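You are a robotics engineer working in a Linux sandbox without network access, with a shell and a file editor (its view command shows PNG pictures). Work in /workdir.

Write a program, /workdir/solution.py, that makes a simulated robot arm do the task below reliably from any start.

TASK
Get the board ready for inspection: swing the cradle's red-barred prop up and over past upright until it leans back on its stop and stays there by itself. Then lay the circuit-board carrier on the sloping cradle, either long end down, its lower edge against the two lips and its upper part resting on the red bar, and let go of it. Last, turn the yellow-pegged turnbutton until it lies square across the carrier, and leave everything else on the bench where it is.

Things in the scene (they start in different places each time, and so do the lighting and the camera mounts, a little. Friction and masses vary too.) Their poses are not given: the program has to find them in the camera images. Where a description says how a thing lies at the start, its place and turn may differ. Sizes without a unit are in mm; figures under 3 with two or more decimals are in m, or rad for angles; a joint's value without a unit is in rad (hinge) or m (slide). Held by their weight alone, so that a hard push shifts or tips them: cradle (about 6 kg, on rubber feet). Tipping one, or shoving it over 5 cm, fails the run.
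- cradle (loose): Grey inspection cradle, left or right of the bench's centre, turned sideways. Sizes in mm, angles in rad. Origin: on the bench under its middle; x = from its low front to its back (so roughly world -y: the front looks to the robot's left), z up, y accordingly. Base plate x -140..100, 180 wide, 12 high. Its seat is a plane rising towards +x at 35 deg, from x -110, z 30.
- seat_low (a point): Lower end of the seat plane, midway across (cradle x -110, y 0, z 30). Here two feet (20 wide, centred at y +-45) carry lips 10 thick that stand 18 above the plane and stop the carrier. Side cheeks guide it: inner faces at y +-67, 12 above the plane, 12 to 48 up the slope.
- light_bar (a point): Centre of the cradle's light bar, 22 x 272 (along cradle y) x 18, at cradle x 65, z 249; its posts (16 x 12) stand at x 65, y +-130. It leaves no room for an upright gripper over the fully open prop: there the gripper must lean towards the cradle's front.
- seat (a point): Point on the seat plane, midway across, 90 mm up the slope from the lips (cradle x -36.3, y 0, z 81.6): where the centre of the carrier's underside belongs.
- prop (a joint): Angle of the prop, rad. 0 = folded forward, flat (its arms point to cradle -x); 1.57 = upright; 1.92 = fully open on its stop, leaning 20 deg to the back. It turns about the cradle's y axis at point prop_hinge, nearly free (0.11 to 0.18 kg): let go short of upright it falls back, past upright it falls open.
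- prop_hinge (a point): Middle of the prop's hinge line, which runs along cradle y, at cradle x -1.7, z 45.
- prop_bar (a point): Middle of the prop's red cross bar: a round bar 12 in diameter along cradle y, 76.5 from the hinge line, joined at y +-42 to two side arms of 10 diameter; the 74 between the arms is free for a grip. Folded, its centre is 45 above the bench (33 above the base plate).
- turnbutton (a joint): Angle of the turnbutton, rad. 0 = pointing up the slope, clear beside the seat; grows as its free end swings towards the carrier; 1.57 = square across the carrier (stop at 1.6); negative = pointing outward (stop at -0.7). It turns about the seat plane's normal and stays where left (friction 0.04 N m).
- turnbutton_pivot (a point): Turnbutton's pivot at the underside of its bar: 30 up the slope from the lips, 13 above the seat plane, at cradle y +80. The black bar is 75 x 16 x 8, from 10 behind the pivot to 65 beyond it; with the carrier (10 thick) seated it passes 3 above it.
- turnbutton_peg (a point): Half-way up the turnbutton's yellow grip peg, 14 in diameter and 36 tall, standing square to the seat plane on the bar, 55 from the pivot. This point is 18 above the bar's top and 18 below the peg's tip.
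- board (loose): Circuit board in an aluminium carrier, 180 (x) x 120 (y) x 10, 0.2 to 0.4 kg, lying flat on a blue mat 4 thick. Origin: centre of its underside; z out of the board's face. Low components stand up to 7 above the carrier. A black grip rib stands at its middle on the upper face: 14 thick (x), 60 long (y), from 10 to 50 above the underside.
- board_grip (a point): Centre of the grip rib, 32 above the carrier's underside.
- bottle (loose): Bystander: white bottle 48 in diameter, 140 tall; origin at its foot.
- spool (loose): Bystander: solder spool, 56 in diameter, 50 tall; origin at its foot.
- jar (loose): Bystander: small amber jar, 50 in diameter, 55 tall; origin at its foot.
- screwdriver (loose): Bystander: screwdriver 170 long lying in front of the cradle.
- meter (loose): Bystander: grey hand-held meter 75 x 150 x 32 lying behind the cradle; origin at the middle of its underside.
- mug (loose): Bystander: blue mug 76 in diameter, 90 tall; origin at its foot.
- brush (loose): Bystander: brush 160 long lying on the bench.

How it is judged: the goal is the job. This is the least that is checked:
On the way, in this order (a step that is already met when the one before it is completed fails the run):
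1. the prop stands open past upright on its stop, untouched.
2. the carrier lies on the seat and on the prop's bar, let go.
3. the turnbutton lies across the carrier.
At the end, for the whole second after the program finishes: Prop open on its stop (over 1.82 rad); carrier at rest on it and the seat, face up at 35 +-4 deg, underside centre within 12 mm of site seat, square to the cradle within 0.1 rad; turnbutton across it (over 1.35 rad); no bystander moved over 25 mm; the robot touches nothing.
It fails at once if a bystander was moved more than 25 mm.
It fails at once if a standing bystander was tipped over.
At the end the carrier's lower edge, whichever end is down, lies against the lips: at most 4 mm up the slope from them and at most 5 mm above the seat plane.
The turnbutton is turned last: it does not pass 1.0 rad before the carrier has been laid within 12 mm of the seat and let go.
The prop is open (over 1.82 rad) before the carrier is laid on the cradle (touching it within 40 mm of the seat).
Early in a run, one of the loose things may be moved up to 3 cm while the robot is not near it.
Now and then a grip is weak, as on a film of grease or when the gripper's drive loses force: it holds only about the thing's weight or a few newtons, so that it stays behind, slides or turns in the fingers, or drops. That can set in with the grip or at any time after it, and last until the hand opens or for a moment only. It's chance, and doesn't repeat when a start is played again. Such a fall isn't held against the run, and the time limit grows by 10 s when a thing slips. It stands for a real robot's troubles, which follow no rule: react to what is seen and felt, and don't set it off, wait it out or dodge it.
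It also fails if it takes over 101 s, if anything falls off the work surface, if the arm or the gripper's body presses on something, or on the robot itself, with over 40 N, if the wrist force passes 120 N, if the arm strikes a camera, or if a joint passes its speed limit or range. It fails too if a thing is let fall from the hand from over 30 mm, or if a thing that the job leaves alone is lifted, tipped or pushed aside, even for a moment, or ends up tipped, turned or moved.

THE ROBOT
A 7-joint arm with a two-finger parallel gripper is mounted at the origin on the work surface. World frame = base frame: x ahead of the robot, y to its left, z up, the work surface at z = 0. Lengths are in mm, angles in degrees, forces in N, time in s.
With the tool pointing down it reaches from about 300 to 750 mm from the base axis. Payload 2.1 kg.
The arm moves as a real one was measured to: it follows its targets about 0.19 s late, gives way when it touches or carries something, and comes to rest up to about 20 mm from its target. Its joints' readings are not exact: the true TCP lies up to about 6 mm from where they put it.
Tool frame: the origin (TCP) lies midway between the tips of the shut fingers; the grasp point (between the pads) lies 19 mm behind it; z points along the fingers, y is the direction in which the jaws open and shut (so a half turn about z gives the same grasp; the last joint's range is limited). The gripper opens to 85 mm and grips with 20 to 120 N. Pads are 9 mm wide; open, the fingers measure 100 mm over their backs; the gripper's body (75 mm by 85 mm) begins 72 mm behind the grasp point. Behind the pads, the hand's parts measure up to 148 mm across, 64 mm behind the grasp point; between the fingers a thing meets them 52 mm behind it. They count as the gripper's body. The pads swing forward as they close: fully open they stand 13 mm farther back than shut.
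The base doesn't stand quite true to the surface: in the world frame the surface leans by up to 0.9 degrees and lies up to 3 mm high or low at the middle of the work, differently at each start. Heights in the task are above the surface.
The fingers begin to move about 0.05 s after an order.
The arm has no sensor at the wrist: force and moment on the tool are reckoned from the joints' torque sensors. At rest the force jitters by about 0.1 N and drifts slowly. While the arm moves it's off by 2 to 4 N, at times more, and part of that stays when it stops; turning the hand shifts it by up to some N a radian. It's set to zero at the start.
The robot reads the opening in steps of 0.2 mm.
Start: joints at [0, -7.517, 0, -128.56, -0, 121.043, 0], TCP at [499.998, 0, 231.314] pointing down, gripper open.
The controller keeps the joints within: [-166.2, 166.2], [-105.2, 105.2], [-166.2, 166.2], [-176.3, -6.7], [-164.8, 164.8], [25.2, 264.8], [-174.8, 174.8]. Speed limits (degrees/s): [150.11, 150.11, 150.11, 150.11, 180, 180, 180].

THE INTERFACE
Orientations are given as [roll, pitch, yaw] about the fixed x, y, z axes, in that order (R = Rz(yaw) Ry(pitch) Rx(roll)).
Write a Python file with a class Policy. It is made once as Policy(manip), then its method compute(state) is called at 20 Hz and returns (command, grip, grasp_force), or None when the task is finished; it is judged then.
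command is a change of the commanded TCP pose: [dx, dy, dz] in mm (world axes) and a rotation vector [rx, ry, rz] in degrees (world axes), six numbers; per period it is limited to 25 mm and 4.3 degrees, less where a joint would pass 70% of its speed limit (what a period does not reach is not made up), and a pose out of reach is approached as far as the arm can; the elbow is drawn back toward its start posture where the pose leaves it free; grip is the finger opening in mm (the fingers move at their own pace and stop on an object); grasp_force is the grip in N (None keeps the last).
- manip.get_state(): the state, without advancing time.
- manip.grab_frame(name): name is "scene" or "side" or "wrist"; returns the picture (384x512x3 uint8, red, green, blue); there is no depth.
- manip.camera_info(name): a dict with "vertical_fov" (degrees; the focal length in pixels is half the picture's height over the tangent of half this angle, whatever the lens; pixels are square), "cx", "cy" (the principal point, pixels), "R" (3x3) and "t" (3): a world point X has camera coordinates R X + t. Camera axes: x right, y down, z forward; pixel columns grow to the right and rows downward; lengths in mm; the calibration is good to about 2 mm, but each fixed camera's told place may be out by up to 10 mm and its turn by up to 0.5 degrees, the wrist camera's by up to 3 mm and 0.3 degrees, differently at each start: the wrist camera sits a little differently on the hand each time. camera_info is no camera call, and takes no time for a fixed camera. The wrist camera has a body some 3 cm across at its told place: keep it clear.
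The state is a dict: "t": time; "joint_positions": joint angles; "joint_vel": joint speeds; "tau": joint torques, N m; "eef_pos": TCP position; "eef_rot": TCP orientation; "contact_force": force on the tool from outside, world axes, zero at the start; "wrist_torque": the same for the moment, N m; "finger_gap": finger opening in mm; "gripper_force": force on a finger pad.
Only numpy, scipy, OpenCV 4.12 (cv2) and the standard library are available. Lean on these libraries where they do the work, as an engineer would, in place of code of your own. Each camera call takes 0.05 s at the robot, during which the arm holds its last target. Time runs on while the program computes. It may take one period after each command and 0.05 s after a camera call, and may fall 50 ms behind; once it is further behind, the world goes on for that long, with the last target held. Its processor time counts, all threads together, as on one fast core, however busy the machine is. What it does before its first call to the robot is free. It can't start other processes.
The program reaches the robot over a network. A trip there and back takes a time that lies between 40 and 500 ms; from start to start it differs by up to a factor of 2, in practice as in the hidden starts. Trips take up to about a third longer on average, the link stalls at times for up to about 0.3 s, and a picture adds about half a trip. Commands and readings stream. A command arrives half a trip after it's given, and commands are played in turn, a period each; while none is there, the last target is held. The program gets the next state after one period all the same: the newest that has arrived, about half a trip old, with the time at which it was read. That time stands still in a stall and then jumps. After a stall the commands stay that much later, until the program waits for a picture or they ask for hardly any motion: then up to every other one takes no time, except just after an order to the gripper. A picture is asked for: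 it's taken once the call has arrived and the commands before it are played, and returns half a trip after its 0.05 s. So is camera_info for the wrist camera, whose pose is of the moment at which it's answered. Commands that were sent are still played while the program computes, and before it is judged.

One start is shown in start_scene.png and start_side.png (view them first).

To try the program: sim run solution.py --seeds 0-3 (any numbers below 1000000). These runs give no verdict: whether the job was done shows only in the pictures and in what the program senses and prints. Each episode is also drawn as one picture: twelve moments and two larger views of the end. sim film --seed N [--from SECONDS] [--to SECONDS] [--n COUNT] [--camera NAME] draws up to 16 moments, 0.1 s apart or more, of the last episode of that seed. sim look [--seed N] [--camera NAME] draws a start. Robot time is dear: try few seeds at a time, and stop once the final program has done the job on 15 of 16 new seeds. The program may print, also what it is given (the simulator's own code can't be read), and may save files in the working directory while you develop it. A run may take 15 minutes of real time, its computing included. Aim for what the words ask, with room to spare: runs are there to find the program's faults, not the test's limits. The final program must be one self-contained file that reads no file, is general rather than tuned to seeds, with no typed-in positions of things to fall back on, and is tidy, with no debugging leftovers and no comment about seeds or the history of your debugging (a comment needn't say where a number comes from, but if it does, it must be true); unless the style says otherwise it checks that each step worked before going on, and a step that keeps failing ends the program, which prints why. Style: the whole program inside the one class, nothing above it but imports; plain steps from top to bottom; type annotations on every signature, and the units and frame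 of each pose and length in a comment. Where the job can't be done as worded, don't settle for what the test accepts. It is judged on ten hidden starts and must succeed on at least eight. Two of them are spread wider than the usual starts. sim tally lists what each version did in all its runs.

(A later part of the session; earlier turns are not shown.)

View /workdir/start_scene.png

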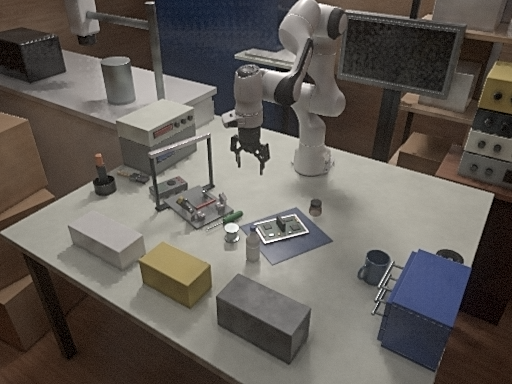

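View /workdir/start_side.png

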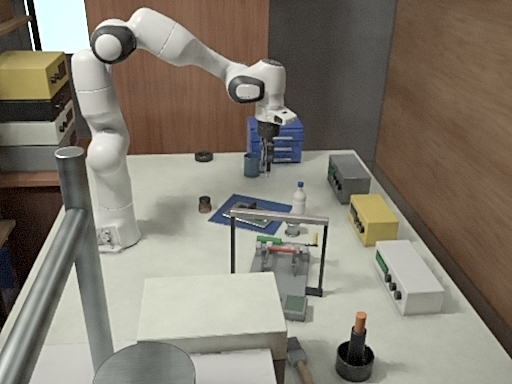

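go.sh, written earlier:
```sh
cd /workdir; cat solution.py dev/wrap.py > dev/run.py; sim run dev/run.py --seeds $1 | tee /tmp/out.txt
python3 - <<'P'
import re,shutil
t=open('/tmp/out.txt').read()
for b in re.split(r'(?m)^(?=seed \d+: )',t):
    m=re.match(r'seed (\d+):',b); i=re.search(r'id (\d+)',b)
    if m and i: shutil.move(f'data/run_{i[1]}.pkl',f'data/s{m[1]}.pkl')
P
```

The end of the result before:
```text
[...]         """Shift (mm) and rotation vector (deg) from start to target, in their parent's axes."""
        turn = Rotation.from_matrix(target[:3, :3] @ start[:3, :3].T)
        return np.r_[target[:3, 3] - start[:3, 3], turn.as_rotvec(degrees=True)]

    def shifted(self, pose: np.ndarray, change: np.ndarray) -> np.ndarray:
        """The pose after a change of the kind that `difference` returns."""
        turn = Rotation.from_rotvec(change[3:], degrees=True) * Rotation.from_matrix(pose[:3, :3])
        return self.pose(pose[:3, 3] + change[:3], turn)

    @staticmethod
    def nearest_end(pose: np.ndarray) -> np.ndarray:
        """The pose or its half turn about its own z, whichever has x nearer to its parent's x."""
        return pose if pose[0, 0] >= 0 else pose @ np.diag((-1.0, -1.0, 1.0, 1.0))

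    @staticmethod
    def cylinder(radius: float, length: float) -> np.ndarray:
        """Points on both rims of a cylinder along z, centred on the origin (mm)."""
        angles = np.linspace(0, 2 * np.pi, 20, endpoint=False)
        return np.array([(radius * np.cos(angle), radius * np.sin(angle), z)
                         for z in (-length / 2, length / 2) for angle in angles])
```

```bash
cd /workdir && cat -n solution.py | sed -n 1,400p
```

```bash
cd /workdir && cat -n solution.py | sed -n 400,800p; cat dev/wrap.py dev/go.sh
```

```text
     1	from collections.abc import Callable, Generator, Sequence
     2	from typing import Any
     3	
     4	import cv2
     5	import numpy as np
     6	from scipy.ndimage import map_coordinates
     7	from scipy.optimize import least_squares
     8	from scipy.spatial.transform import Rotation
     9	
    10	
    11	class Policy:
    12	    """Opens the cradle's prop, lays the carrier on the cradle and closes the turnbutton.
    13	
    14	    Lengths are in mm, angles in degrees, forces in N and times in s. A pose is a 4x4 matrix that
    15	    maps a thing's own frame into the world frame, unless its comment names another. Frames:
    16	      cradle   on the bench under its middle, x from front to back, z up
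    17	      slope    midway between the lips on the seat plane, x up the slope, z out of the plane
    18	      carrier  centre of the underside, x along the long side, z out of the face
    19	      tool     at the fingertips, y along the jaws' travel, z along the fingers
    20	    Everything is measured with the wrist camera from close by, so that the errors of the joint
    21	    readings largely cancel. Steps are generators that yield one command per period.
    22	    """
    23	
    24	    Command = tuple[list[float], float, float]  # pose change (mm, deg, world), opening, grip force
    25	    Step = Generator[Command, None, Any]
    26	    View = tuple[np.ndarray, np.ndarray]  # white-balanced RGB picture, camera pose (world)
    27	
    28	    # Cradle
    29	    SLOPE_ORIGIN = (-110.0, 0.0, 30.0)  # mm, cradle frame
    30	    SLOPE_ANGLE = 35.0  # deg
    31	    HINGE = (-1.7, 0.0, 45.0)  # mm, cradle frame
    32	    PROP_LENGTH = 76.5  # mm, hinge line to red bar
    33	    PROP_OPEN = 110.0  # deg, on its stop
    34	    BAR_RADIUS, BAR_LENGTH = 6.0, 91.5  # mm
    35	    SEAT = (90.0, 0.0, 0.0)  # mm, slope frame
    36	    PIVOT = (30.0, 80.0, 39.0)  # mm, slope frame: the turnbutton's axis, level with mid-peg
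    37	    PEG_ARM, PEG_RADIUS, PEG_LENGTH = 55.0, 7.0, 36.0  # mm
    38	
    39	    # Carrier, mm in its own frame: corners of the green face, and where the rib is gripped
    40	    FACE = np.array([[83, 53, 10.5], [-83, 53, 10.5], [-83, -53, 10.5], [83, -53, 10.5]])
    41	    RIB_GRIP = (0.0, 0.0, 35.0)
    42	    RIB_THICKNESS = 14.0
    43	
    44	    # Robot
    45	    PERIOD = 0.05  # s
    46	    LAG_PERIODS = 8  # from giving a command to reading its effect
    47	    TRIM_GAIN = 0.06  # share of the pose error added to the trim in each period
    48	    # Per joint: link offset a and d (m) and twist (deg), as modified Denavit-Hartenberg parameters
    49	    LINKS = ((0, 0.333, 0), (0, 0, -90), (0, 0.316, 90), (0.0825, 0, 90), (-0.0825, 0.384, -90),
    50	             (0, 0, 90), (0.088, 0, 90))
    51	    JOINT_STIFFNESS = np.diag((40, 30, 50, 25, 35, 25, 10))  # N m/rad
    52	    TOOL_STIFFNESS = np.diag((750, 750, 750, 15, 15, 15))  # N/m and N m/rad
    53	    JOINT_FRICTION = np.array((0.4, 0.4, 0.6, 1.1, 0.55, 0.7, 0.3))  # N m, the part to cancel
    54	    PAD_DEPTH = 19.0  # mm, from the fingertips back to the grasp point
    55	    BLOCKED_FORCE = 30.0  # N, change of force at which a move is broken off
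    56	    HIGH_CROSSING = 315.0  # mm, world z of the fingertips at which the carrier clears the light bar
    57	    LOW_CROSSING = 195.0  # mm, the same for the tallest bystander
    58	    SURVEY_POINTS = ((500, 0, 400), (500, 260, 400), (500, -220, 400))  # mm, world
    59	    ATTEMPTS = 4
    60	
    61	    def __init__(self, manip: Any) -> None:
    62	        self.manip = manip
    63	        info = manip.camera_info("wrist")
    64	        self.state = manip.get_state()
    65	        focal = 192.0 / np.tan(np.radians(info["vertical_fov"] / 2))  # pixels
    66	        self.lens = np.array([[focal, 0, info["cx"]], [0, focal, info["cy"]], [0, 0, 1]])
    67	        camera = np.linalg.inv(self.pose(info["t"], Rotation.from_matrix(info["R"])))
    68	        self.mount = np.linalg.inv(self.tool()) @ camera  # camera pose, tool frame
    69	
    70	        self.goal = self.tool()  # where the tool is wanted
    71	        self.sent = self.tool()  # sum of all commands given
    72	        self.trim = np.zeros(6)  # offset against sag: mm and deg, world axes
    73	        self.trimmed_at = -1.0  # s, time of the last reading that went into the trim
    74	        self.opening, self.grip_force = 85.0, 20.0
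    75	
    76	        self.cradle: np.ndarray | None = None  # pose
    77	        self.carrier: np.ndarray | None = None  # pose
    78	        self.landmark: np.ndarray | None = None  # the cradle's pose as the open red bar shows it
    79	        self.held: np.ndarray | None = None  # pose of the gripped carrier, tool frame
    80	        self.button = 0.0  # deg, the turnbutton's angle as last seen
    81	        self.script = self.job()
    82	
    83	    def compute(self, state: dict[str, Any]) -> Command | None:
    84	        self.state = state
    85	        try:
    86	            return next(self.script, None)
    87	        except RuntimeError as reason:
    88	            print(f"Stopped at {state['t']:.1f} s: {reason}")
    89	            return None
    90	
    91	    # ---------------------------------------------------------------- the job
    92	
    93	    def job(self) -> Step:
    94	        yield from self.survey()
    95	        yield from self.measure_cradle()
    96	        yield from self.repeat("opening the prop", self.open_prop)
    97	        yield from self.repeat("laying the carrier", self.lay_carrier)
    98	        yield from self.repeat("turning the turnbutton", self.turn_button)
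    99	        print(f"Done at {self.state['t']:.1f} s.")
   100	
   101	    def repeat(self, name: str, step: Callable[[], Step]) -> Step:
   102	        """Runs a step, which returns what went wrong or None, until it has worked."""
   103	        for _ in range(self.ATTEMPTS):
   104	            fault = yield from step()
   105	            if fault is None:
   106	                return
   107	            print(f"{self.state['t']:.1f} s, {name}: {fault}")
   108	        raise RuntimeError(f"{name} failed {self.ATTEMPTS} times")
   109	
   110	    def survey(self) -> Step:
   111	        """Looks down from high up until the cradle and the carrier are roughly known."""
   112	        for point in self.SURVEY_POINTS:
   113	            yield from self.move(self.pose(point, Rotation.from_euler("x", 180, degrees=True)))
   114	            view = yield from self.look()
   115	            if self.cradle is None:
   116	                self.cradle = self.spot_cradle(view)
   117	            if self.carrier is None:
   118	                self.carrier = self.spot_carrier(view)
   119	            if self.cradle is not None and self.carrier is not None:
   120	                return
   121	        raise RuntimeError(f"the {'cradle' if self.cradle is None else 'carrier'} is not in sight")
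   122	
   123	    def measure_cradle(self) -> Step:
   124	        """Measures the cradle's pose from a close view of the folded red bar."""
   125	        for _ in range(self.ATTEMPTS):
   126	            yield from self.travel(self.bar_grasp(0) @ self.pose((0, 0, -80)))
   127	            view = yield from self.look()
   128	            cradle = self.find_cradle(view, 0)
   129	            if cradle is not None:
   130	                self.cradle = cradle
   131	                return
   132	            self.cradle = self.spot_cradle(view, 0, shortest=40.0)
   133	            if self.cradle is None:
   134	                yield from self.move(self.pose((0, 0, 200)) @ self.goal)
   135	                yield from self.survey()
   136	        raise RuntimeError("the red bar could not be measured")
   137	
   138	    def open_prop(self) -> Step:
   139	        """Grips the red bar, carries it round the hinge to the stop and lets go."""
   140	        self.opening = 38.0
   141	        yield from self.move(self.bar_grasp(0) @ self.pose((0, 0, -45)), speed=150)
   142	        if (yield from self.approach(self.bar_grasp(0))):
   143	            if (yield from self.grip(20.0, 2 * self.BAR_RADIUS)):
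   144	                yield from self.follow(lambda u: self.bar_grasp(u * self.PROP_OPEN), 3.2,
   145	                                       stop=self.hand_empty)
   146	                yield from self.wait(self.LAG_PERIODS)
   147	        yield from self.release(34.0)
   148	        yield from self.back_off(60)
   149	
   150	        yield from self.move(self.viewpoint(self.rib_grasp(self.seat()), 120))
   151	        self.landmark = self.find_cradle((yield from self.look()), self.PROP_OPEN, whole=False)
   152	        if self.landmark is None or np.linalg.norm(self.landmark[:2, 3] - self.cradle[:2, 3]) > 25:
   153	            yield from self.measure_cradle()
   154	            return "the bar is not on its stop"
   155	        return None
   156	
   157	    def lay_carrier(self) -> Step:
   158	        """Fetches the carrier from wherever it lies and seats it."""
   159	        yield from self.measure_carrier()
   160	        for step in (self.pick_carrier, self.carry_carrier, self.seat_carrier):
   161	            fault = yield from step()
   162	            if fault is not None:
   163	                return fault
   164	        return None
   165	
   166	    def measure_carrier(self) -> Step:
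   167	        """Measures the carrier's pose from above, searching the bench if it is not there."""
   168	        for attempt in range(self.ATTEMPTS):
   169	            if self.carrier is None:
   170	                yield from self.move(self.above(self.goal, self.HIGH_CROSSING))
   171	                yield from self.survey()
   172	            standoff = self.pose((15, 35 * attempt, -150))  # tool frame; moving on sheds any glare
   173	            yield from self.travel(self.rib_grasp(self.carrier) @ standoff)
   174	            view = yield from self.look()
   175	            self.carrier = self.find_carrier(view, self.carrier)
   176	            if self.carrier is not None:
   177	                return
   178	            self.carrier = self.spot_carrier(view)
   179	        raise RuntimeError("the carrier could not be measured")
   180	
   181	    def pick_carrier(self) -> Step:
   182	        """Grips the rib and lifts the carrier a little, to see that the grip holds."""
   183	        grasp = self.rib_grasp(self.carrier)
   184	        self.opening = 48.0
   185	        yield from self.move(grasp @ self.pose((0, 0, -65)), speed=150)
   186	        fault = "the fingers missed the rib"
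   187	        if (yield from self.approach(grasp)) and (yield from self.grip(100.0, self.RIB_THICKNESS)):
   188	            # The jaws square and centre the rib; along it the carrier stays where it lay.
   189	            self.held = np.linalg.inv(self.grasp(self.pose(self.RIB_GRIP)))
   190	            self.held[[0, 2], 3] = (np.linalg.inv(self.tool()) @ self.carrier)[[0, 2], 3]
   191	            yield from self.move(grasp @ self.pose((0, 0, -26)), speed=60)
   192	            if self.update_held((yield from self.look())) < 7:
   193	                return None
   194	            fault = "the carrier slipped in the fingers"
   195	            if not self.hand_empty():
   196	                yield from self.press(grasp[:3, 2], 26, 3.0)
   197	        yield from self.release(48.0)
   198	        yield from self.back_off(70)
   199	        return fault
   200	
   201	    def carry_carrier(self) -> Step:
   202	        """Brings the carrier over the seat, and looks again at it and at the cradle."""
   203	        yield from self.back_off(75)
   204	        beside_seat = self.seat() @ self.pose((5, 60, 0))  # the red bar shows past the carrier
   205	        yield from self.travel(self.viewpoint(self.rib_grasp(beside_seat), 100), 200, self.hand_empty)
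   206	        view = yield from self.look()
   207	        if self.hand_empty():
   208	            self.opening, self.carrier = 48.0, None
   209	            return "the carrier dropped on the way"
   210	        self.update_held(view)
   211	        landmark = self.find_cradle(view, self.PROP_OPEN, whole=False)
   212	        if landmark is not None and 8 < np.linalg.norm(landmark[:2, 3] - self.landmark[:2, 3]) < 45:
   213	            print("The cradle has been moved.")
   214	            self.cradle = landmark @ np.linalg.inv(self.landmark) @ self.cradle
   215	            self.landmark = landmark
   216	        return None
   217	
   218	    def lower_carrier(self) -> Step:
   219	        """Lowers the carrier onto the seat a little up the slope, shifting aside if it catches."""
   220	        for aside in (0.0, -4.0, 4.0):  # mm, cradle y
   221	            # The way down starts well clear of the lips and of the turnbutton (mm, seat frame).
   222	            start, end = np.array((19, aside - 10, 66)), np.array((7, aside - 1, 0))
   223	            poised = self.seat() @ self.pose(start)
   224	            yield from self.move(poised @ np.linalg.inv(self.held), speed=120)
   225	            self.update_held((yield from self.look()))
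   226	            yield from self.move(poised @ np.linalg.inv(self.held), speed=120)
   227	            yield from self.press(poised[:3, :3] @ (end - start), 100, 5.0, speed=24, trimmed=True)
   228	            if self.hand_empty():
   229	                return "the carrier dropped over the seat"
   230	            height = (np.linalg.inv(self.seat()) @ self.tool() @ self.held)[2, 3]  # mm
   231	            if height < 10:
   232	                return None
   233	            print(f"The carrier caught on something {height:.0f} mm above the seat.")
   234	        if height > 25:
   235	            raise RuntimeError("the way down to the seat is blocked")
   236	        return None
   237	
   238	    def seat_carrier(self) -> Step:
   239	        """Lowers the carrier, slides it down to the lips, lets go and checks how it lies."""
   240	        fault = yield from self.lower_carrier()
   241	        up_slope, _, normal = self.slope()[:3, :3].T
   242	        if fault is None:
   243	            self.trim /= 2  # part of it was for the carrier's weight and the friction going down
   244	            self.goal = self.pose(-6 * normal) @ self.tool()  # keeps a light pressure on the seat
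   245	            if not (yield from self.press(-up_slope, 45, 9.0)):
   246	                fault = "the lips were not felt"
   247	        yield from self.release(48.0, preload=-5 * up_slope)
   248	        yield from self.back_off(48)
   249	
   250	        yield from self.move(self.viewpoint(self.rib_grasp(self.seat() @ self.pose((0, 20, 0))), 125))
   251	        self.carrier = self.find_carrier((yield from self.look()), self.seat())
   252	        if self.carrier is None:
   253	            return "the carrier is not to be seen on the seat"
   254	        return fault or self.seating_fault(self.carrier)
   255	
   256	    def seating_fault(self, carrier: np.ndarray) -> str | None:
   257	        """What is wrong with the way a carrier with this pose lies on the cradle, if anything."""
   258	        error = self.difference(self.nearest_end(np.linalg.inv(self.seat()) @ carrier), np.eye(4))
   259	        if np.any(np.abs(error) > (6, 11, 8, 4, 3.5, 4)):
   260	            return f"the carrier lies off the seat by {np.round(error, 1)} (mm, deg)"
   261	        return None
   262	
   263	    def turn_button(self) -> Step:
   264	        """Grips the peg, carries it round the pivot until the bar lies across, and lets go."""
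   265	        self.opening = 34.0
   266	        yield from self.move(self.peg_grasp(self.button) @ self.pose((0, 0, -75)))
   267	        start, offset = self.find_peg((yield from self.look()))
   268	
   269	        def grasp_at(angle: float) -> np.ndarray:
   270	            """Tool pose on the peg. The offset fades as the hand turns to the seat's own yaw."""
   271	            return self.pose(offset * (90 - angle) / max(90 - start, 45)) @ self.peg_grasp(angle)
   272	
   273	        yield from self.move(grasp_at(start) @ self.pose((0, 0, -45)), speed=150)
   274	        if (yield from self.approach(grasp_at(start))):
   275	            if (yield from self.grip(20.0, 2 * self.PEG_RADIUS)):
   276	                yield from self.follow(lambda u: grasp_at(start + u * (91 - start)), 3.0)
   277	                yield from self.settle()
   278	        yield from self.release(32.0)
   279	        yield from self.back_off(42)
   280	
   281	        yield from self.move(self.viewpoint(self.peg_grasp(90), 85))
   282	        self.button, _ = self.find_peg((yield from self.look()))
   283	        return None if self.button > 84 else f"the turnbutton stands at {self.button:.0f} deg"
   284	
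   285	    # ---------------------------------------------------------------- places and grasps
   286	
   287	    def slope(self) -> np.ndarray:
   288	        tilt = Rotation.from_euler("y", -self.SLOPE_ANGLE, degrees=True)
   289	        return self.cradle @ self.pose(self.SLOPE_ORIGIN, tilt)
   290	
   291	    def seat(self) -> np.ndarray:
   292	        """Pose of the carrier where it belongs."""
   293	        return self.slope() @ self.pose(self.SEAT)
   294	
   295	    def bar_centre(self, angle: float) -> np.ndarray:
   296	        """Middle of the red bar (mm, cradle frame) at a prop angle."""
   297	        arm = Rotation.from_euler("y", angle, degrees=True).apply((-self.PROP_LENGTH, 0, 0))
   298	        return self.HINGE + arm
   299	
   300	    def peg_centre(self, angle: float) -> np.ndarray:
   301	        """Middle of the peg (mm, slope frame) at a turnbutton angle."""
   302	        arm = Rotation.from_euler("z", -angle, degrees=True).apply((self.PEG_ARM, 0, 0))
   303	        return self.PIVOT + arm
   304	
   305	    def grasp(self, frame: np.ndarray) -> np.ndarray:
   306	        """Tool pose with the grasp point at a frame's origin, fingers along -z, jaws along x."""
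   307	        turn = Rotation.from_euler("xz", (180, 90), degrees=True)
   308	        return frame @ self.pose((0, 0, -self.PAD_DEPTH), turn)
   309	
   310	    def bar_grasp(self, angle: float) -> np.ndarray:
   311	        """Tool pose on the red bar. The hand leans to the front to pass under the light bar."""
   312	        lean = np.interp(angle, (0, self.PROP_OPEN), (15, 30))
   313	        tilt = Rotation.from_euler("y", -lean, degrees=True)
   314	        return self.grasp(self.cradle @ self.pose(self.bar_centre(angle), tilt))
   315	
   316	    def rib_grasp(self, carrier: np.ndarray) -> np.ndarray:
   317	        """Tool pose on the rib of a carrier with this pose, from the side that suits the wrist."""
   318	        return self.nearest_end(self.grasp(carrier @ self.pose(self.RIB_GRIP)))
   319	
   320	    def peg_grasp(self, angle: float) -> np.ndarray:
   321	        """Tool pose on the peg, with the jaws along its path and so clear of the carrier's rib.
   322	
   323	        Where the arm is stretched, the hand leans about the jaws' axis, away from the pivot.
   324	        """
   325	        wrist = self.apply(self.seat(), np.array((0, 0, 300)))  # mm, world
   326	        lean = np.interp(np.linalg.norm(wrist[:2]), (560, 680), (0, 18))
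   327	        turn = Rotation.from_euler("ZX", (min(90 - angle, 100), lean), degrees=True)
   328	        return self.grasp(self.slope() @ self.pose(self.peg_centre(angle) + (0, 0, 9), turn))
   329	
   330	    def viewpoint(self, grasp: np.ndarray, distance: float) -> np.ndarray:
   331	        """Tool pose at a distance from a grasp on the slope, leaning less so as to stay in reach."""
   332	        upright = np.r_[0, 0, 0, 15 * self.cradle[:3, 1]]  # deg about the cradle's y axis
   333	        return self.shifted(grasp, upright) @ self.pose((0, 0, -distance))
   334	
   335	    def above(self, tool: np.ndarray, height: float) -> np.ndarray:
   336	        """Upright tool pose over a tool pose, at a world height or more, clear of the light bar."""
   337	        place = self.apply(np.linalg.inv(self.cradle), tool[:3, 3])  # mm, cradle frame
   338	        if abs(place[0]) < 90 and abs(place[1]) < 140 and place[2] < self.HIGH_CROSSING:
   339	            place[0] = -90
   340	        x, y, z = self.apply(self.cradle, place)
   341	        yaw = np.degrees(np.arctan2(tool[1, 0], tool[0, 0]))
   342	        return self.pose((x, y, max(z, height)), Rotation.from_euler("xz", (180, yaw), degrees=True))
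   343	
   344	    # ---------------------------------------------------------------- moving
   345	
   346	    def tool(self) -> np.ndarray:
   347	        """The tool's pose as last read."""
   348	        turn = Rotation.from_euler("xyz", self.state["eef_rot"], degrees=True)
   349	        return self.pose(self.state["eef_pos"], turn)
   350	
   351	    def force(self) -> np.ndarray:
   352	        """Force on the tool, world axes."""
   353	        return np.array(self.state["contact_force"], float)
   354	
   355	    def hand_empty(self) -> bool:
   356	        """Whether the fingers have shut on nothing."""
   357	        return self.state["finger_gap"] < 5
   358	
   359	    def command(self) -> Command:
   360	        """This period's command: the change of the arm's target that brings the tool to the goal."""
   361	        target = self.shifted(self.goal, self.trim + self.friction_lead())
   362	        change = self.difference(target, self.sent)
   363	        change /= max(1.0, np.linalg.norm(change[:3]) / 24, np.linalg.norm(change[3:]) / 4.2)
   364	        self.sent = self.shifted(self.sent, change)
   365	        return change.tolist(), self.opening, self.grip_force
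   366	
   367	    def jacobian(self) -> np.ndarray:
   368	        """Motion of the tool (m and rad, world axes) per rad of each joint."""
   369	        tip, frame, columns = np.asarray(self.state["eef_pos"]) / 1000, np.eye(4), []
   370	        for (a, d, twist), angle in zip(self.LINKS, self.state["joint_positions"]):
   371	            turn = Rotation.from_euler("XZ", (twist, angle), degrees=True)
   372	            frame = frame @ self.pose((a, 0, 0), turn) @ self.pose((0, 0, d))
   373	            columns.append(np.r_[np.cross(frame[:3, 2], tip - frame[:3, 3]), frame[:3, 2]])
   374	        return np.array(columns).T
   375	
   376	    def friction_lead(self) -> np.ndarray:
   377	        """Offset of the target (mm and deg, world) that cancels most of the joints' friction.
   378	
   379	        The arm is soft, and would otherwise stick several mm short of the goal.
   380	        """
   381	        jacobian = self.jacobian()
   382	        units = np.repeat((1000, np.degrees(1)), 3)
   383	        shortfall = np.linalg.pinv(jacobian) @ (self.difference(self.goal, self.tool()) / units)
   384	        torques = self.JOINT_FRICTION * np.clip(np.degrees(shortfall) / 0.25, -1, 1)
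   385	        stiffness = self.JOINT_STIFFNESS + jacobian.T @ self.TOOL_STIFFNESS @ jacobian
   386	        return units * (jacobian @ np.linalg.solve(stiffness, torques))
   387	
   388	    def adjust_trim(self, heading: np.ndarray) -> None:
   389	        """Integrates the pose error, but for the lag along the heading (world; unit or zero)."""
   390	        if self.state["t"] == self.trimmed_at:
   391	            return
   392	        self.trimmed_at = self.state["t"]
   393	        error = self.difference(self.goal, self.tool())
   394	        error[:3] -= heading * (error[:3] @ heading)
   395	        limit = np.array((30, 30, 30, 5, 5, 5))  # mm and deg
   396	        self.trim = np.clip(self.trim + self.TRIM_GAIN * error, -limit, limit)
   397	
   398	    def wait(self, periods: int, until: Callable[[], bool] = lambda: False) -> Step:
   399	        for _ in range(periods):
   400	            if until():
```

```text
   400	            if until():
   401	                return
   402	            yield self.command()
   403	
   404	    def follow(self, path: Callable[[float], np.ndarray], duration: float,
   405	               stop: Callable[[], bool] = lambda: False, across: np.ndarray | None = None) -> Step:
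   406	        """Leads the goal smoothly along path(0..1). Returns False if it was broken off.
   407	
   408	        With `across`, a unit vector (world), errors across that direction are trimmed on the way.
   409	        """
   410	        unloaded = self.force()
   411	        for u in np.linspace(0, 1, int(duration / self.PERIOD) + 2)[1:]:
   412	            if stop() or np.linalg.norm(self.force() - unloaded) > self.BLOCKED_FORCE:
   413	                return False
   414	            self.goal = path(u * u * (3 - 2 * u))
   415	            if across is not None:
   416	                self.adjust_trim(across)
   417	            yield self.command()
   418	        return True
   419	
   420	    def move(self, target: np.ndarray, speed: float = 250.0,
   421	             stop: Callable[[], bool] = lambda: False) -> Step:
   422	        """Straight move through free space to a tool pose, at a mean speed in mm/s."""
   423	        start, change = self.goal, self.difference(target, self.goal)
   424	        duration = 0.2 + max(np.linalg.norm(change[:3]) / speed, np.linalg.norm(change[3:]) / 55)
   425	        arrived = yield from self.follow(lambda u: self.shifted(start, u * change), duration, stop)
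   426	        if not arrived and not stop():
   427	            raise RuntimeError("the arm ran into something")
   428	
   429	    def travel(self, target: np.ndarray, speed: float = 280.0,
   430	               stop: Callable[[], bool] = lambda: False) -> Step:
   431	        """Moves to a tool pose, crossing upright at a height that clears what stands in between."""
   432	        ends = self.apply(np.linalg.inv(self.cradle), np.array([self.goal[:3, 3], target[:3, 3]]))
   433	        if np.linalg.norm(ends[0, :2] - ends[1, :2]) > 90:
   434	            passes_light_bar = ends[:, 0].max() > -20
   435	            height = self.HIGH_CROSSING if passes_light_bar else self.LOW_CROSSING
   436	            for waypoint in (self.above(self.goal, height), self.above(target, height)):
   437	                yield from self.move(waypoint, speed, stop)
   438	        yield from self.move(target, 180, stop)
   439	
   440	    def settle(self) -> Step:
   441	        """Trims until the tool stands at the goal, as nearly as the joints' friction allows."""
   442	        yield from self.wait(self.LAG_PERIODS)
   443	        for _ in range(24):
   444	            error = self.difference(self.goal, self.tool())
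   445	            if np.linalg.norm(error[:3]) < 1.5 and np.linalg.norm(error[3:]) < 0.7:
   446	                return
   447	            self.adjust_trim(np.zeros(3))
   448	            yield self.command()
   449	
   450	    def approach(self, target: np.ndarray) -> Step:
   451	        """Slow, trimmed straight move to a tool pose. Returns False if the way was blocked."""
   452	        yield from self.wait(self.LAG_PERIODS)
   453	        start, change = self.goal, self.difference(target, self.goal)
   454	        distance = np.linalg.norm(change[:3])
   455	        unloaded = self.force()
   456	        arrived = yield from self.follow(
   457	            lambda u: self.shifted(start, u * change), 0.3 + distance / 45,
   458	            stop=lambda: np.linalg.norm(self.force() - unloaded) > 12, across=change[:3] / distance)
   459	        if arrived:
   460	            yield from self.settle()
   461	        return arrived
   462	
   463	    def press(self, direction: np.ndarray, reach: float, force: float, speed: float = 16.0,
   464	              trimmed: bool = False) -> Step:
   465	        """Creeps along a direction (world) until it is resisted by a force. Returns whether it was."""
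   466	        direction = direction / np.linalg.norm(direction)
   467	        unloaded = self.force()
   468	        stride = speed * self.PERIOD  # mm
   469	        for _ in range(int(reach / stride)):
   470	            if (unloaded - self.force()) @ direction > force:
   471	                return True
   472	            self.goal = self.pose(stride * direction) @ self.goal
   473	            if trimmed:
   474	                self.adjust_trim(direction)
   475	            yield self.command()
   476	        return False
   477	
   478	    def back_off(self, distance: float) -> Step:
   479	        """Draws the hand back along its fingers."""
   480	        start = self.goal
   481	        yield from self.follow(lambda u: start @ self.pose((0, 0, -u * distance)),
   482	                               0.4 + distance / 150)
   483	
   484	    def grip(self, force: float, thickness: float) -> Step:
   485	        """Shuts the fingers. Returns whether they stopped on something of the given thickness."""
   486	        self.opening, self.grip_force = 0.0, force
   487	        yield from self.wait(50, until=lambda: self.state["finger_gap"] < thickness + 5)
   488	        yield from self.wait(6)
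   489	        return abs(self.state["finger_gap"] - thickness) < 5
   490	
   491	    def release(self, opening: float, preload: Sequence[float] = (0, 0, 0)) -> Step:
   492	        """Opens the fingers, first easing the arm's strain to `preload` (mm, world) lest it spring."""
   493	        self.goal = self.pose(preload) @ self.tool()
   494	        yield from self.wait(4)
   495	        self.opening = opening
   496	        yield from self.wait(50, until=lambda: self.state["finger_gap"] > opening - 3)
   497	
   498	    # ---------------------------------------------------------------- seeing
   499	
   500	    def look(self) -> Step:
   501	        """Lets the arm come to rest and returns a view from the wrist camera."""
   502	        for period in range(30):
   503	            velocity = self.jacobian()[:3] @ np.radians(self.state["joint_vel"])  # m/s
   504	            if period >= self.LAG_PERIODS and np.linalg.norm(velocity) < 0.008:
   505	                break
   506	            yield [0.0] * 6, self.opening, self.grip_force
   507	        picture = self.manip.grab_frame("wrist").astype(np.float32)
   508	        self.state = self.manip.get_state()
   509	        error = self.difference(self.goal, self.tool())
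   510	        if np.linalg.norm(error[:3]) > 18:  # commands were cut short at the edge of the arm's reach
   511	            self.sent = self.shifted(self.sent, -error)
   512	        return self.balanced(picture), self.tool() @ self.mount
   513	
   514	    @staticmethod
   515	    def balanced(picture: np.ndarray) -> np.ndarray:
   516	        """The picture smoothed, and scaled so that its greyish parts come out neutral."""
   517	        pixels = picture[::4, ::4].reshape(-1, 3)
   518	        grey = pixels[(np.ptp(pixels, axis=1) < 0.2 * pixels.max(axis=1)) & (pixels[:, 1] > 60)]
   519	        tint = np.median(grey / grey.mean(axis=1, keepdims=True), axis=0) if len(grey) else 1
   520	        return cv2.GaussianBlur((picture / tint).astype(np.float32), (0, 0), 0.7)
   521	
   522	    @staticmethod
   523	    def colour(view: View, name: str) -> tuple[np.ndarray, np.ndarray]:
   524	        """How strongly each pixel shows a colour, and the mask of pixels of that colour."""
   525	        red, green, blue = cv2.split(view[0])
   526	        total = red + green + blue + 30
   527	        if name == "red":
   528	            strength, least = red - np.maximum(green, blue), 0.11 * total
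   529	        elif name == "yellow":
   530	            strength, least = np.minimum(red, green) - blue, 0.07 * total
   531	        else:
   532	            strength, least = np.minimum(green - red, 2 * (green - blue) + 4), 2 + 0.028 * total
   533	        return strength, (strength > least).astype(np.uint8)
   534	
   535	    def blobs(self, view: View, name: str) -> list[np.ndarray]:
   536	        """Convex outlines (pixels) of the patches of a colour, largest first."""
   537	        mask = cv2.morphologyEx(self.colour(view, name)[1], cv2.MORPH_OPEN, np.ones((3, 3)))
   538	        if name == "green":  # the rib and the components can cut the face in two
   539	            mask = cv2.morphologyEx(mask, cv2.MORPH_CLOSE, np.ones((5, 5)))
   540	        contours, _ = cv2.findContours(mask, cv2.RETR_EXTERNAL, cv2.CHAIN_APPROX_SIMPLE)
   541	        hulls = sorted(map(cv2.convexHull, contours), key=cv2.contourArea, reverse=True)
   542	        return [hull[:, 0].astype(np.float32) for hull in hulls if cv2.contourArea(hull) > 100]
   543	
   544	    def project(self, points: np.ndarray, camera: np.ndarray) -> np.ndarray:
   545	        """Pixels of points (mm, world) for a camera pose."""
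   546	        rays = (points - camera[:3, 3]) @ camera[:3, :3] @ self.lens.T
   547	        return rays[:, :2] / rays[:, 2:]
   548	
   549	    def footprint(self, outline: np.ndarray, camera: np.ndarray,
   550	                  height: float) -> tuple[np.ndarray, float, float]:
   551	        """Pose (x along the long side), length and width of an outline laid at a world height."""
   552	        rays = np.c_[outline, np.ones(len(outline))] @ np.linalg.inv(self.lens).T @ camera[:3, :3].T
   553	        points = camera[:3, 3] + rays * (height - camera[2, 3]) / rays[:, 2:]
   554	        centre, sides, yaw = cv2.minAreaRect(points[:, :2].astype(np.float32))
   555	        turn = Rotation.from_euler("z", yaw + 90 * (sides[1] > sides[0]), degrees=True)
   556	        return self.nearest_end(self.pose((*centre, height), turn)), max(sides), min(sides)
   557	
   558	    def spot_cradle(self, view: View, angle: float = 0.0, shortest: float = 72.0) -> np.ndarray | None:
   559	        """Rough pose of the cradle from the red bar at a prop angle.
   560	
   561	        The bar's end nearer the robot must show, with at least `shortest` of its length.
   562	        """
   563	        centre = self.bar_centre(angle)
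   564	        bench = 0.0 if self.cradle is None else self.cradle[2, 3]  # mm, world z
   565	        for outline in self.blobs(view, "red"):
   566	            bar, length, width = self.footprint(outline, view[1], bench + centre[2])
   567	            if shortest < length < 115 and width < 30:
   568	                middle = self.pose((max(self.BAR_LENGTH - length, 0) / 2, 0, 0),
   569	                                   Rotation.from_euler("z", -90, degrees=True))
   570	                return bar @ middle @ self.pose(-centre)
   571	        return None
   572	
   573	    def spot_carrier(self, view: View) -> np.ndarray | None:
   574	        """Rough pose of the carrier, from as much of its green face as shows."""
   575	        for outline in self.blobs(view, "green"):
   576	            face, length, width = self.footprint(outline, view[1], 15.0)
   577	            if 100 < length < 230 and 70 < width < 150:
   578	                return face @ self.pose((0, 0, -self.FACE[0, 2]))
   579	        return None
   580	
   581	    def find_cradle(self, view: View, angle: float, whole: bool = True) -> np.ndarray | None:
   582	        """The cradle's pose from the red bar at a prop angle, or None if the bar is not in view.
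   583	
   584	        Unless the whole bar shows, it gives no range, and the cradle's height is taken as known.
   585	        """
   586	        guess = self.spot_cradle(view, angle, shortest=72.0 if whole else 22.0)
   587	        if guess is None:
   588	            return None
   589	        along_y = Rotation.from_euler("x", 90, degrees=True)
   590	        bar = self.apply(self.pose(self.bar_centre(angle), along_y),
   591	                         self.cylinder(self.BAR_RADIUS, self.BAR_LENGTH))
   592	        cradle, support = self.fit_outline(bar, guess, (20, 20, 8 if whole else 0, 0, 0, 10), view[1],
   593	                                           self.colour(view, "red")[0])
   594	        return cradle if support > (0.7 if whole else 0.3) else None
   595	
   596	    def find_carrier(self, view: View, expected: np.ndarray) -> np.ndarray | None:
   597	        """Pose of a carrier that lies face up, level or not, or None if there is none in view."""
   598	        guesses = [expected, self.spot_carrier(view), self.carrier_from_corners(view)]
   599	        fits = [self.fit_face(view, guess)
   600	                for guess in guesses if guess is not None]
   601	        carrier, support = max(fits, key=lambda fit: fit[1])
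   602	        return carrier if support > 0.6 else None
   603	
   604	    def carrier_from_corners(self, view: View) -> np.ndarray | None:
   605	        """Rough pose of a carrier that may lie aslant, from the corners of its green face."""
   606	        outlines = self.blobs(view, "green")
   607	        if not outlines or len(outlines[0]) < 4:
   608	            return None
   609	        corners = cv2.approxPolyN(outlines[0][:, None], 4).reshape(-1, 2).astype(float)
   610	        guesses = []
   611	        for order in ((0, 1, 2, 3), (1, 2, 3, 0), (3, 2, 1, 0), (2, 1, 0, 3)):
   612	            _, turns, shifts, errors = cv2.solvePnPGeneric(
   613	                self.FACE, corners[list(order)], self.lens, None, flags=cv2.SOLVEPNP_SQPNP)
   614	            for turn, shift, error in zip(turns, shifts, errors.ravel()):
   615	                guess = view[1] @ self.pose(shift.ravel(), Rotation.from_rotvec(turn.ravel()))
   616	                if guess[2, 2] > 0.6 and -40 < guess[2, 3] < 160:  # face up, near the bench
   617	                    guesses.append((error, guess))
   618	        return min(guesses, key=lambda entry: entry[0])[1] if guesses else None
   619	
   620	    def update_held(self, view: View) -> float:
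   621	        """Measures the gripped carrier anew. Returns how far it has slid (mm; inf if not seen)."""
   622	        carrier, support = self.fit_face(view, self.tool() @ self.held, held=True)
   623	        if self.hand_empty() or support < 0.75:
   624	            return np.inf
   625	        before, self.held = self.held, np.linalg.inv(self.tool()) @ carrier
   626	        return abs(self.held[2, 3] - before[2, 3])
   627	
   628	    def fit_face(self, view: View, guess: np.ndarray, held: bool = False) -> tuple[np.ndarray, float]:
   629	        """Fits the carrier's face by its colour, then by the sharper edge of its bright frame."""
   630	        green, mask = self.colour(view, "green")
   631	        if self.coverage(self.apply(guess, self.FACE), view[1], mask) < 0.15:
   632	            return guess, 0.0
   633	
   634	        def usable(points: np.ndarray) -> np.ndarray:
   635	            """Connectors hide the middle of each end; the hand hides a held carrier's far side."""
   636	            return (points[:, 1] < -37) | ((points[:, 1] > 37) & (not held))  # mm, carrier frame
   637	
   638	        play = (3, 10, 10, 0, 0, 1) if held else (20, 20, 20, 2, 2, 10)
   639	        patches = np.zeros_like(green)
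   640	        for outline in self.blobs(view, "green"):
   641	            cv2.fillConvexPoly(patches, outline.astype(np.int32), 100.0)
   642	        rough, _ = self.fit_outline(self.FACE, guess, play, view[1], patches, 24, usable)
   643	
   644	        # Glare can wash out part of the green and mislead the rough fit, so the guess is tried too.
   645	        dark_green = 2 * green - view[0].mean(axis=2)
   646	        fits = [self.fit_outline(self.FACE, start, play, view[1], dark_green, reach, usable)
   647	                for start, reach in ((rough, 3), (guess, 7))]
   648	        return max(fits, key=lambda fit: fit[1])
   649	
   650	    def find_peg(self, view: View) -> tuple[float, np.ndarray]:
   651	        """The turnbutton's angle, and how far the peg is seen off its circle (mm, world)."""
   652	        shape = self.cylinder(self.PEG_RADIUS, self.PEG_LENGTH)
   653	        slope = self.slope()
   654	        contrast, mask = self.colour(view, "yellow")
   655	        guess = max((slope @ self.pose(self.peg_centre(angle)) for angle in range(-44, 98, 3)),
   656	                    key=lambda peg: self.coverage(self.apply(peg, shape), view[1], mask))
   657	        peg, support = self.fit_outline(shape, guess, (5, 5, 0, 0, 0, 0), view[1], contrast, reach=8)
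   658	        if support < 0.4:
   659	            raise RuntimeError("the yellow peg is not in sight")
   660	        arm = (np.linalg.inv(slope) @ peg)[:3, 3] - self.PIVOT
   661	        angle = float(np.degrees(np.arctan2(-arm[1], arm[0])))
   662	        return angle, peg[:3, 3] - self.apply(slope, self.peg_centre(angle))
   663	
   664	    def coverage(self, points: np.ndarray, camera: np.ndarray, mask: np.ndarray) -> float:
   665	        """Share of the outline of some points (mm, world) that a mask fills."""
   666	        hull = cv2.convexHull(np.round(self.project(points, camera)).astype(np.int32))
   667	        return cv2.mean(mask, cv2.fillConvexPoly(np.zeros_like(mask), hull, 1))[0]
   668	
   669	    def fit_outline(self, shape: np.ndarray, guess: np.ndarray, play: Sequence[float],
   670	                    camera: np.ndarray, contrast: np.ndarray, reach: int = 12,
   671	                    usable: Callable[[np.ndarray], np.ndarray] | None = None) -> tuple[np.ndarray, float]:
   672	        """Fits the outline of a convex shape (points, own frame) to where an image falls off.
   673	
   674	        `play` says how far the pose may be from the guess (mm and deg, own axes; 0 is fixed),
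   675	        `reach` how far edges are sought at first (pixels), and `usable` which points of the outline
   676	        (own frame) count. Returns the pose and the share of the outline that lies on an edge.
   677	        """
   678	        basis = np.diag(np.array(play, float))[:, np.flatnonzero(play)]
   679	
   680	        def posed(x: np.ndarray) -> np.ndarray:
   681	            return guess @ self.shifted(np.eye(4), basis @ x)
   682	
   683	        def misfit(x: np.ndarray, points: np.ndarray, edges: np.ndarray, normals: np.ndarray) -> np.ndarray:
   684	            pixels = self.project(self.apply(posed(x), points), camera)
   685	            return np.r_[np.sum((pixels - edges) * normals, axis=1), x]
   686	
   687	        x = np.zeros(basis.shape[1])
   688	        for span in (reach, reach // 2 + 1, 2):
   689	            points, normals = self.outline(shape, posed(x), camera)
   690	            if usable is not None:
   691	                points, normals = points[usable(points)], normals[usable(points)]
   692	            starts = self.project(self.apply(posed(x), points), camera)
   693	            edges, found = self.seek_edges(contrast, starts, normals, span)
   694	            if found.mean() < 0.2:
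   695	                return guess, 0.0
   696	            fit = least_squares(misfit, x, args=(points[found], edges[found], normals[found]),
   697	                                loss="cauchy", f_scale=span / 4, max_nfev=15)
   698	            x = fit.x
   699	        return posed(x), np.sum(np.abs(fit.fun[:-len(x)]) < 1.0) / len(points)
   700	
   701	    def outline(self, shape: np.ndarray, pose: np.ndarray,
   702	                camera: np.ndarray) -> tuple[np.ndarray, np.ndarray]:
   703	        """Points (own frame) round a shape's outline, and its outward image normals."""
   704	        pixels = self.project(self.apply(pose, shape), camera)
   705	        first = cv2.convexHull(pixels.astype(np.float32), returnPoints=False).ravel()
   706	        second = np.roll(first, -1)
   707	        sides = pixels[second] - pixels[first]
   708	        lengths = np.linalg.norm(sides, axis=1)
   709	        shares = np.sqrt(lengths)  # short sides get more than their due: they fix a bar's length
   710	        places = np.linspace(0, shares.sum(), 240, endpoint=False)
   711	        side = np.searchsorted(np.cumsum(shares), places, side="right")
   712	        remaining = ((np.cumsum(shares)[side] - places) / shares[side])[:, None]
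   713	        points = remaining * shape[first[side]] + (1 - remaining) * shape[second[side]]
   714	        return points, (sides[:, ::-1] * (1, -1) / lengths[:, None])[side]
   715	
   716	    @staticmethod
   717	    def seek_edges(image: np.ndarray, starts: np.ndarray, normals: np.ndarray,
   718	                   reach: int) -> tuple[np.ndarray, np.ndarray]:
   719	        """Pixels where an image falls most steeply along each normal, and which falls are clear."""
   720	        offsets = np.arange(-reach - 1, reach + 1.1, 0.5)  # pixels
   721	        probes = starts[:, None] + offsets[:, None] * normals[:, None]
   722	        profiles = map_coordinates(image, probes.T[::-1], order=1, mode="nearest").T
   723	        falls, offsets = profiles[:, :-4] - profiles[:, 4:], offsets[2:-2]
   724	        steepest = falls.max(axis=1, keepdims=True)
   725	        near = np.abs(offsets - offsets[falls.argmax(axis=1), None]) <= 2
   726	        weights = np.maximum(falls - 0.5 * steepest, 0) * near + 1e-9
   727	        edges = starts + normals * (weights @ offsets / weights.sum(axis=1))[:, None]
   728	        return edges, steepest[:, 0] > 8
   729	
   730	    # ---------------------------------------------------------------- geometry
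   731	
   732	    @staticmethod
   733	    def pose(position: Sequence[float] = (0, 0, 0), turn: Rotation | None = None) -> np.ndarray:
   734	        matrix = np.eye(4)
   735	        matrix[:3, 3] = position
   736	        if turn is not None:
   737	            matrix[:3, :3] = turn.as_matrix()
   738	        return matrix
   739	
   740	    @staticmethod
   741	    def apply(pose: np.ndarray, points: np.ndarray) -> np.ndarray:
   742	        return points @ pose[:3, :3].T + pose[:3, 3]
   743	
   744	    @staticmethod
   745	    def difference(target: np.ndarray, start: np.ndarray) -> np.ndarray:
   746	        """Shift (mm) and rotation vector (deg) from start to target, in their parent's axes."""
   747	        turn = Rotation.from_matrix(target[:3, :3] @ start[:3, :3].T)
   748	        return np.r_[target[:3, 3] - start[:3, 3], turn.as_rotvec(degrees=True)]
   749	
   750	    def shifted(self, pose: np.ndarray, change: np.ndarray) -> np.ndarray:
   751	        """The pose after a change of the kind that `difference` returns."""
   752	        turn = Rotation.from_rotvec(change[3:], degrees=True) * Rotation.from_matrix(pose[:3, :3])
   753	        return self.pose(pose[:3, 3] + change[:3], turn)
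   754	
   755	    @staticmethod
   756	    def nearest_end(pose: np.ndarray) -> np.ndarray:
   757	        """The pose or its half turn about its own z, whichever has x nearer to its parent's x."""
   758	        return pose if pose[0, 0] >= 0 else pose @ np.diag((-1.0, -1.0, 1.0, 1.0))
   759	
   760	    @staticmethod
   761	    def cylinder(radius: float, length: float) -> np.ndarray:
   762	        """Points on both rims of a cylinder along z, centred on the origin (mm)."""
   763	        angles = np.linspace(0, 2 * np.pi, 20, endpoint=False)
   764	        return np.array([(radius * np.cos(angle), radius * np.sin(angle), z)
   765	                         for z in (-length / 2, length / 2) for angle in angles])


import pickle, os, time
np.set_printoptions(precision=1, suppress=True, linewidth=170)
Base = Policy
class Policy(Base):
    def __init__(s, m):
        s.L=[]; s.V=[]; s.E=[]; s.tag=''
        super().__init__(m)
        s.id='%d'%(abs(m.camera_info('scene')['t'][0])*1000)
    def ev(s,*a):
        s.E.append('%.1f '%s.state['t']+' '.join(str(np.round(x,2)) if isinstance(x,(float,np.ndarray)) else str(x) for x in a))
    def compute(s, st):
        try: r=super().compute(st)
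        except Exception:
            import traceback; traceback.print_exc(); s.ev(traceback.format_exc()); r=None
        if not s.L: print('id',s.id)
        s.L.append((st,s.goal.copy(),s.trim.copy(),s.tag,s.opening))
        if r is None or len(s.L)%100==0:
            pickle.dump((s.V,s.L,s.E,s.cradle,s.lens),open('/workdir/data/run_%s.pkl'%s.id,'wb'))
        return r
    def look(s):
        v=yield from super().look(); s.V.append((0,np.clip(v[0],0,255).astype(np.uint8),v[1],s.state)); s.ev('look',len(s.V)-1,'q',np.round(s.state['joint_positions']),'err %.0f'%np.linalg.norm(s.goal[:3,3]-s.tool()[:3,3])); return v
    def fit_outline(s,*a,**k):
        p,u=super().fit_outline(*a,**k); 0 and s.ev('   fit',len(a[0]),'sup %.2f'%u,s.difference(np.linalg.inv(a[1])@p,np.eye(4))); return p,u
    def seating_fault(s,c):
        s.ev('SEATED',s.difference(s.nearest_end(np.linalg.inv(s.seat())@c),np.eye(4))); return super().seating_fault(c)
    def find_cradle(s,v,a,whole=True):
        r=super().find_cradle(v,a,whole); s.ev('CRADLE',s.difference(s.cradle,np.eye(4))[[0,1,2,5]],None if r is None else s.difference(np.linalg.inv(s.cradle)@r,np.eye(4))[[0,1,2,5]]); return r
    def find_carrier(s,v,e):
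        r=super().find_carrier(v,e); s.ev('CARRIER',None if r is None else (r[:3,3],r[:2,2]*57.3,r[:3,3]-e[:3,3])); return r
    def update_held(s,v):
        r=super().update_held(v); s.ev('HELD',float(r),s.difference(s.grasp(s.pose(s.RIB_GRIP))@s.held,np.eye(4))); return r
    def find_peg(s,v):
        r=super().find_peg(v); s.ev('PEG',r[0],r[1]); return r
def _w(n):
    def f(s,*a,**k):
        old=s.tag; s.tag=n
        r=yield from getattr(Base,n)(s,*a,**k)
        s.tag=old
        e=s.difference(s.tool(),s.goal); R=s.goal[:3,:3]
        s.ev(n,'->',r,'err(tool)',R.T@e[:3],R.T@e[3:],'F(tool)',R.T@s.force(),'' if n!='press' else (np.linalg.inv(s.seat())@s.tool()@s.held)[:3,3] if s.held is not None else '','gap',s.state['finger_gap'],'gf',round(s.state['gripper_force']))
        return r
    setattr(Policy,n,f)
for n in 'approach press grip release'.split(): _w(n)
cd /workdir; cat solution.py dev/wrap.py > dev/run.py; sim run dev/run.py --seeds $1 | tee /tmp/out.txt
python3 - <<'P'
import re,shutil
t=open('/tmp/out.txt').read()
for b in re.split(r'(?m)^(?=seed \d+: )',t):
    m=re.match(r'seed (\d+):',b); i=re.search(r'id (\d+)',b)
    if m and i: shutil.move(f'data/run_{i[1]}.pkl',f'data/s{m[1]}.pkl')
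P
```

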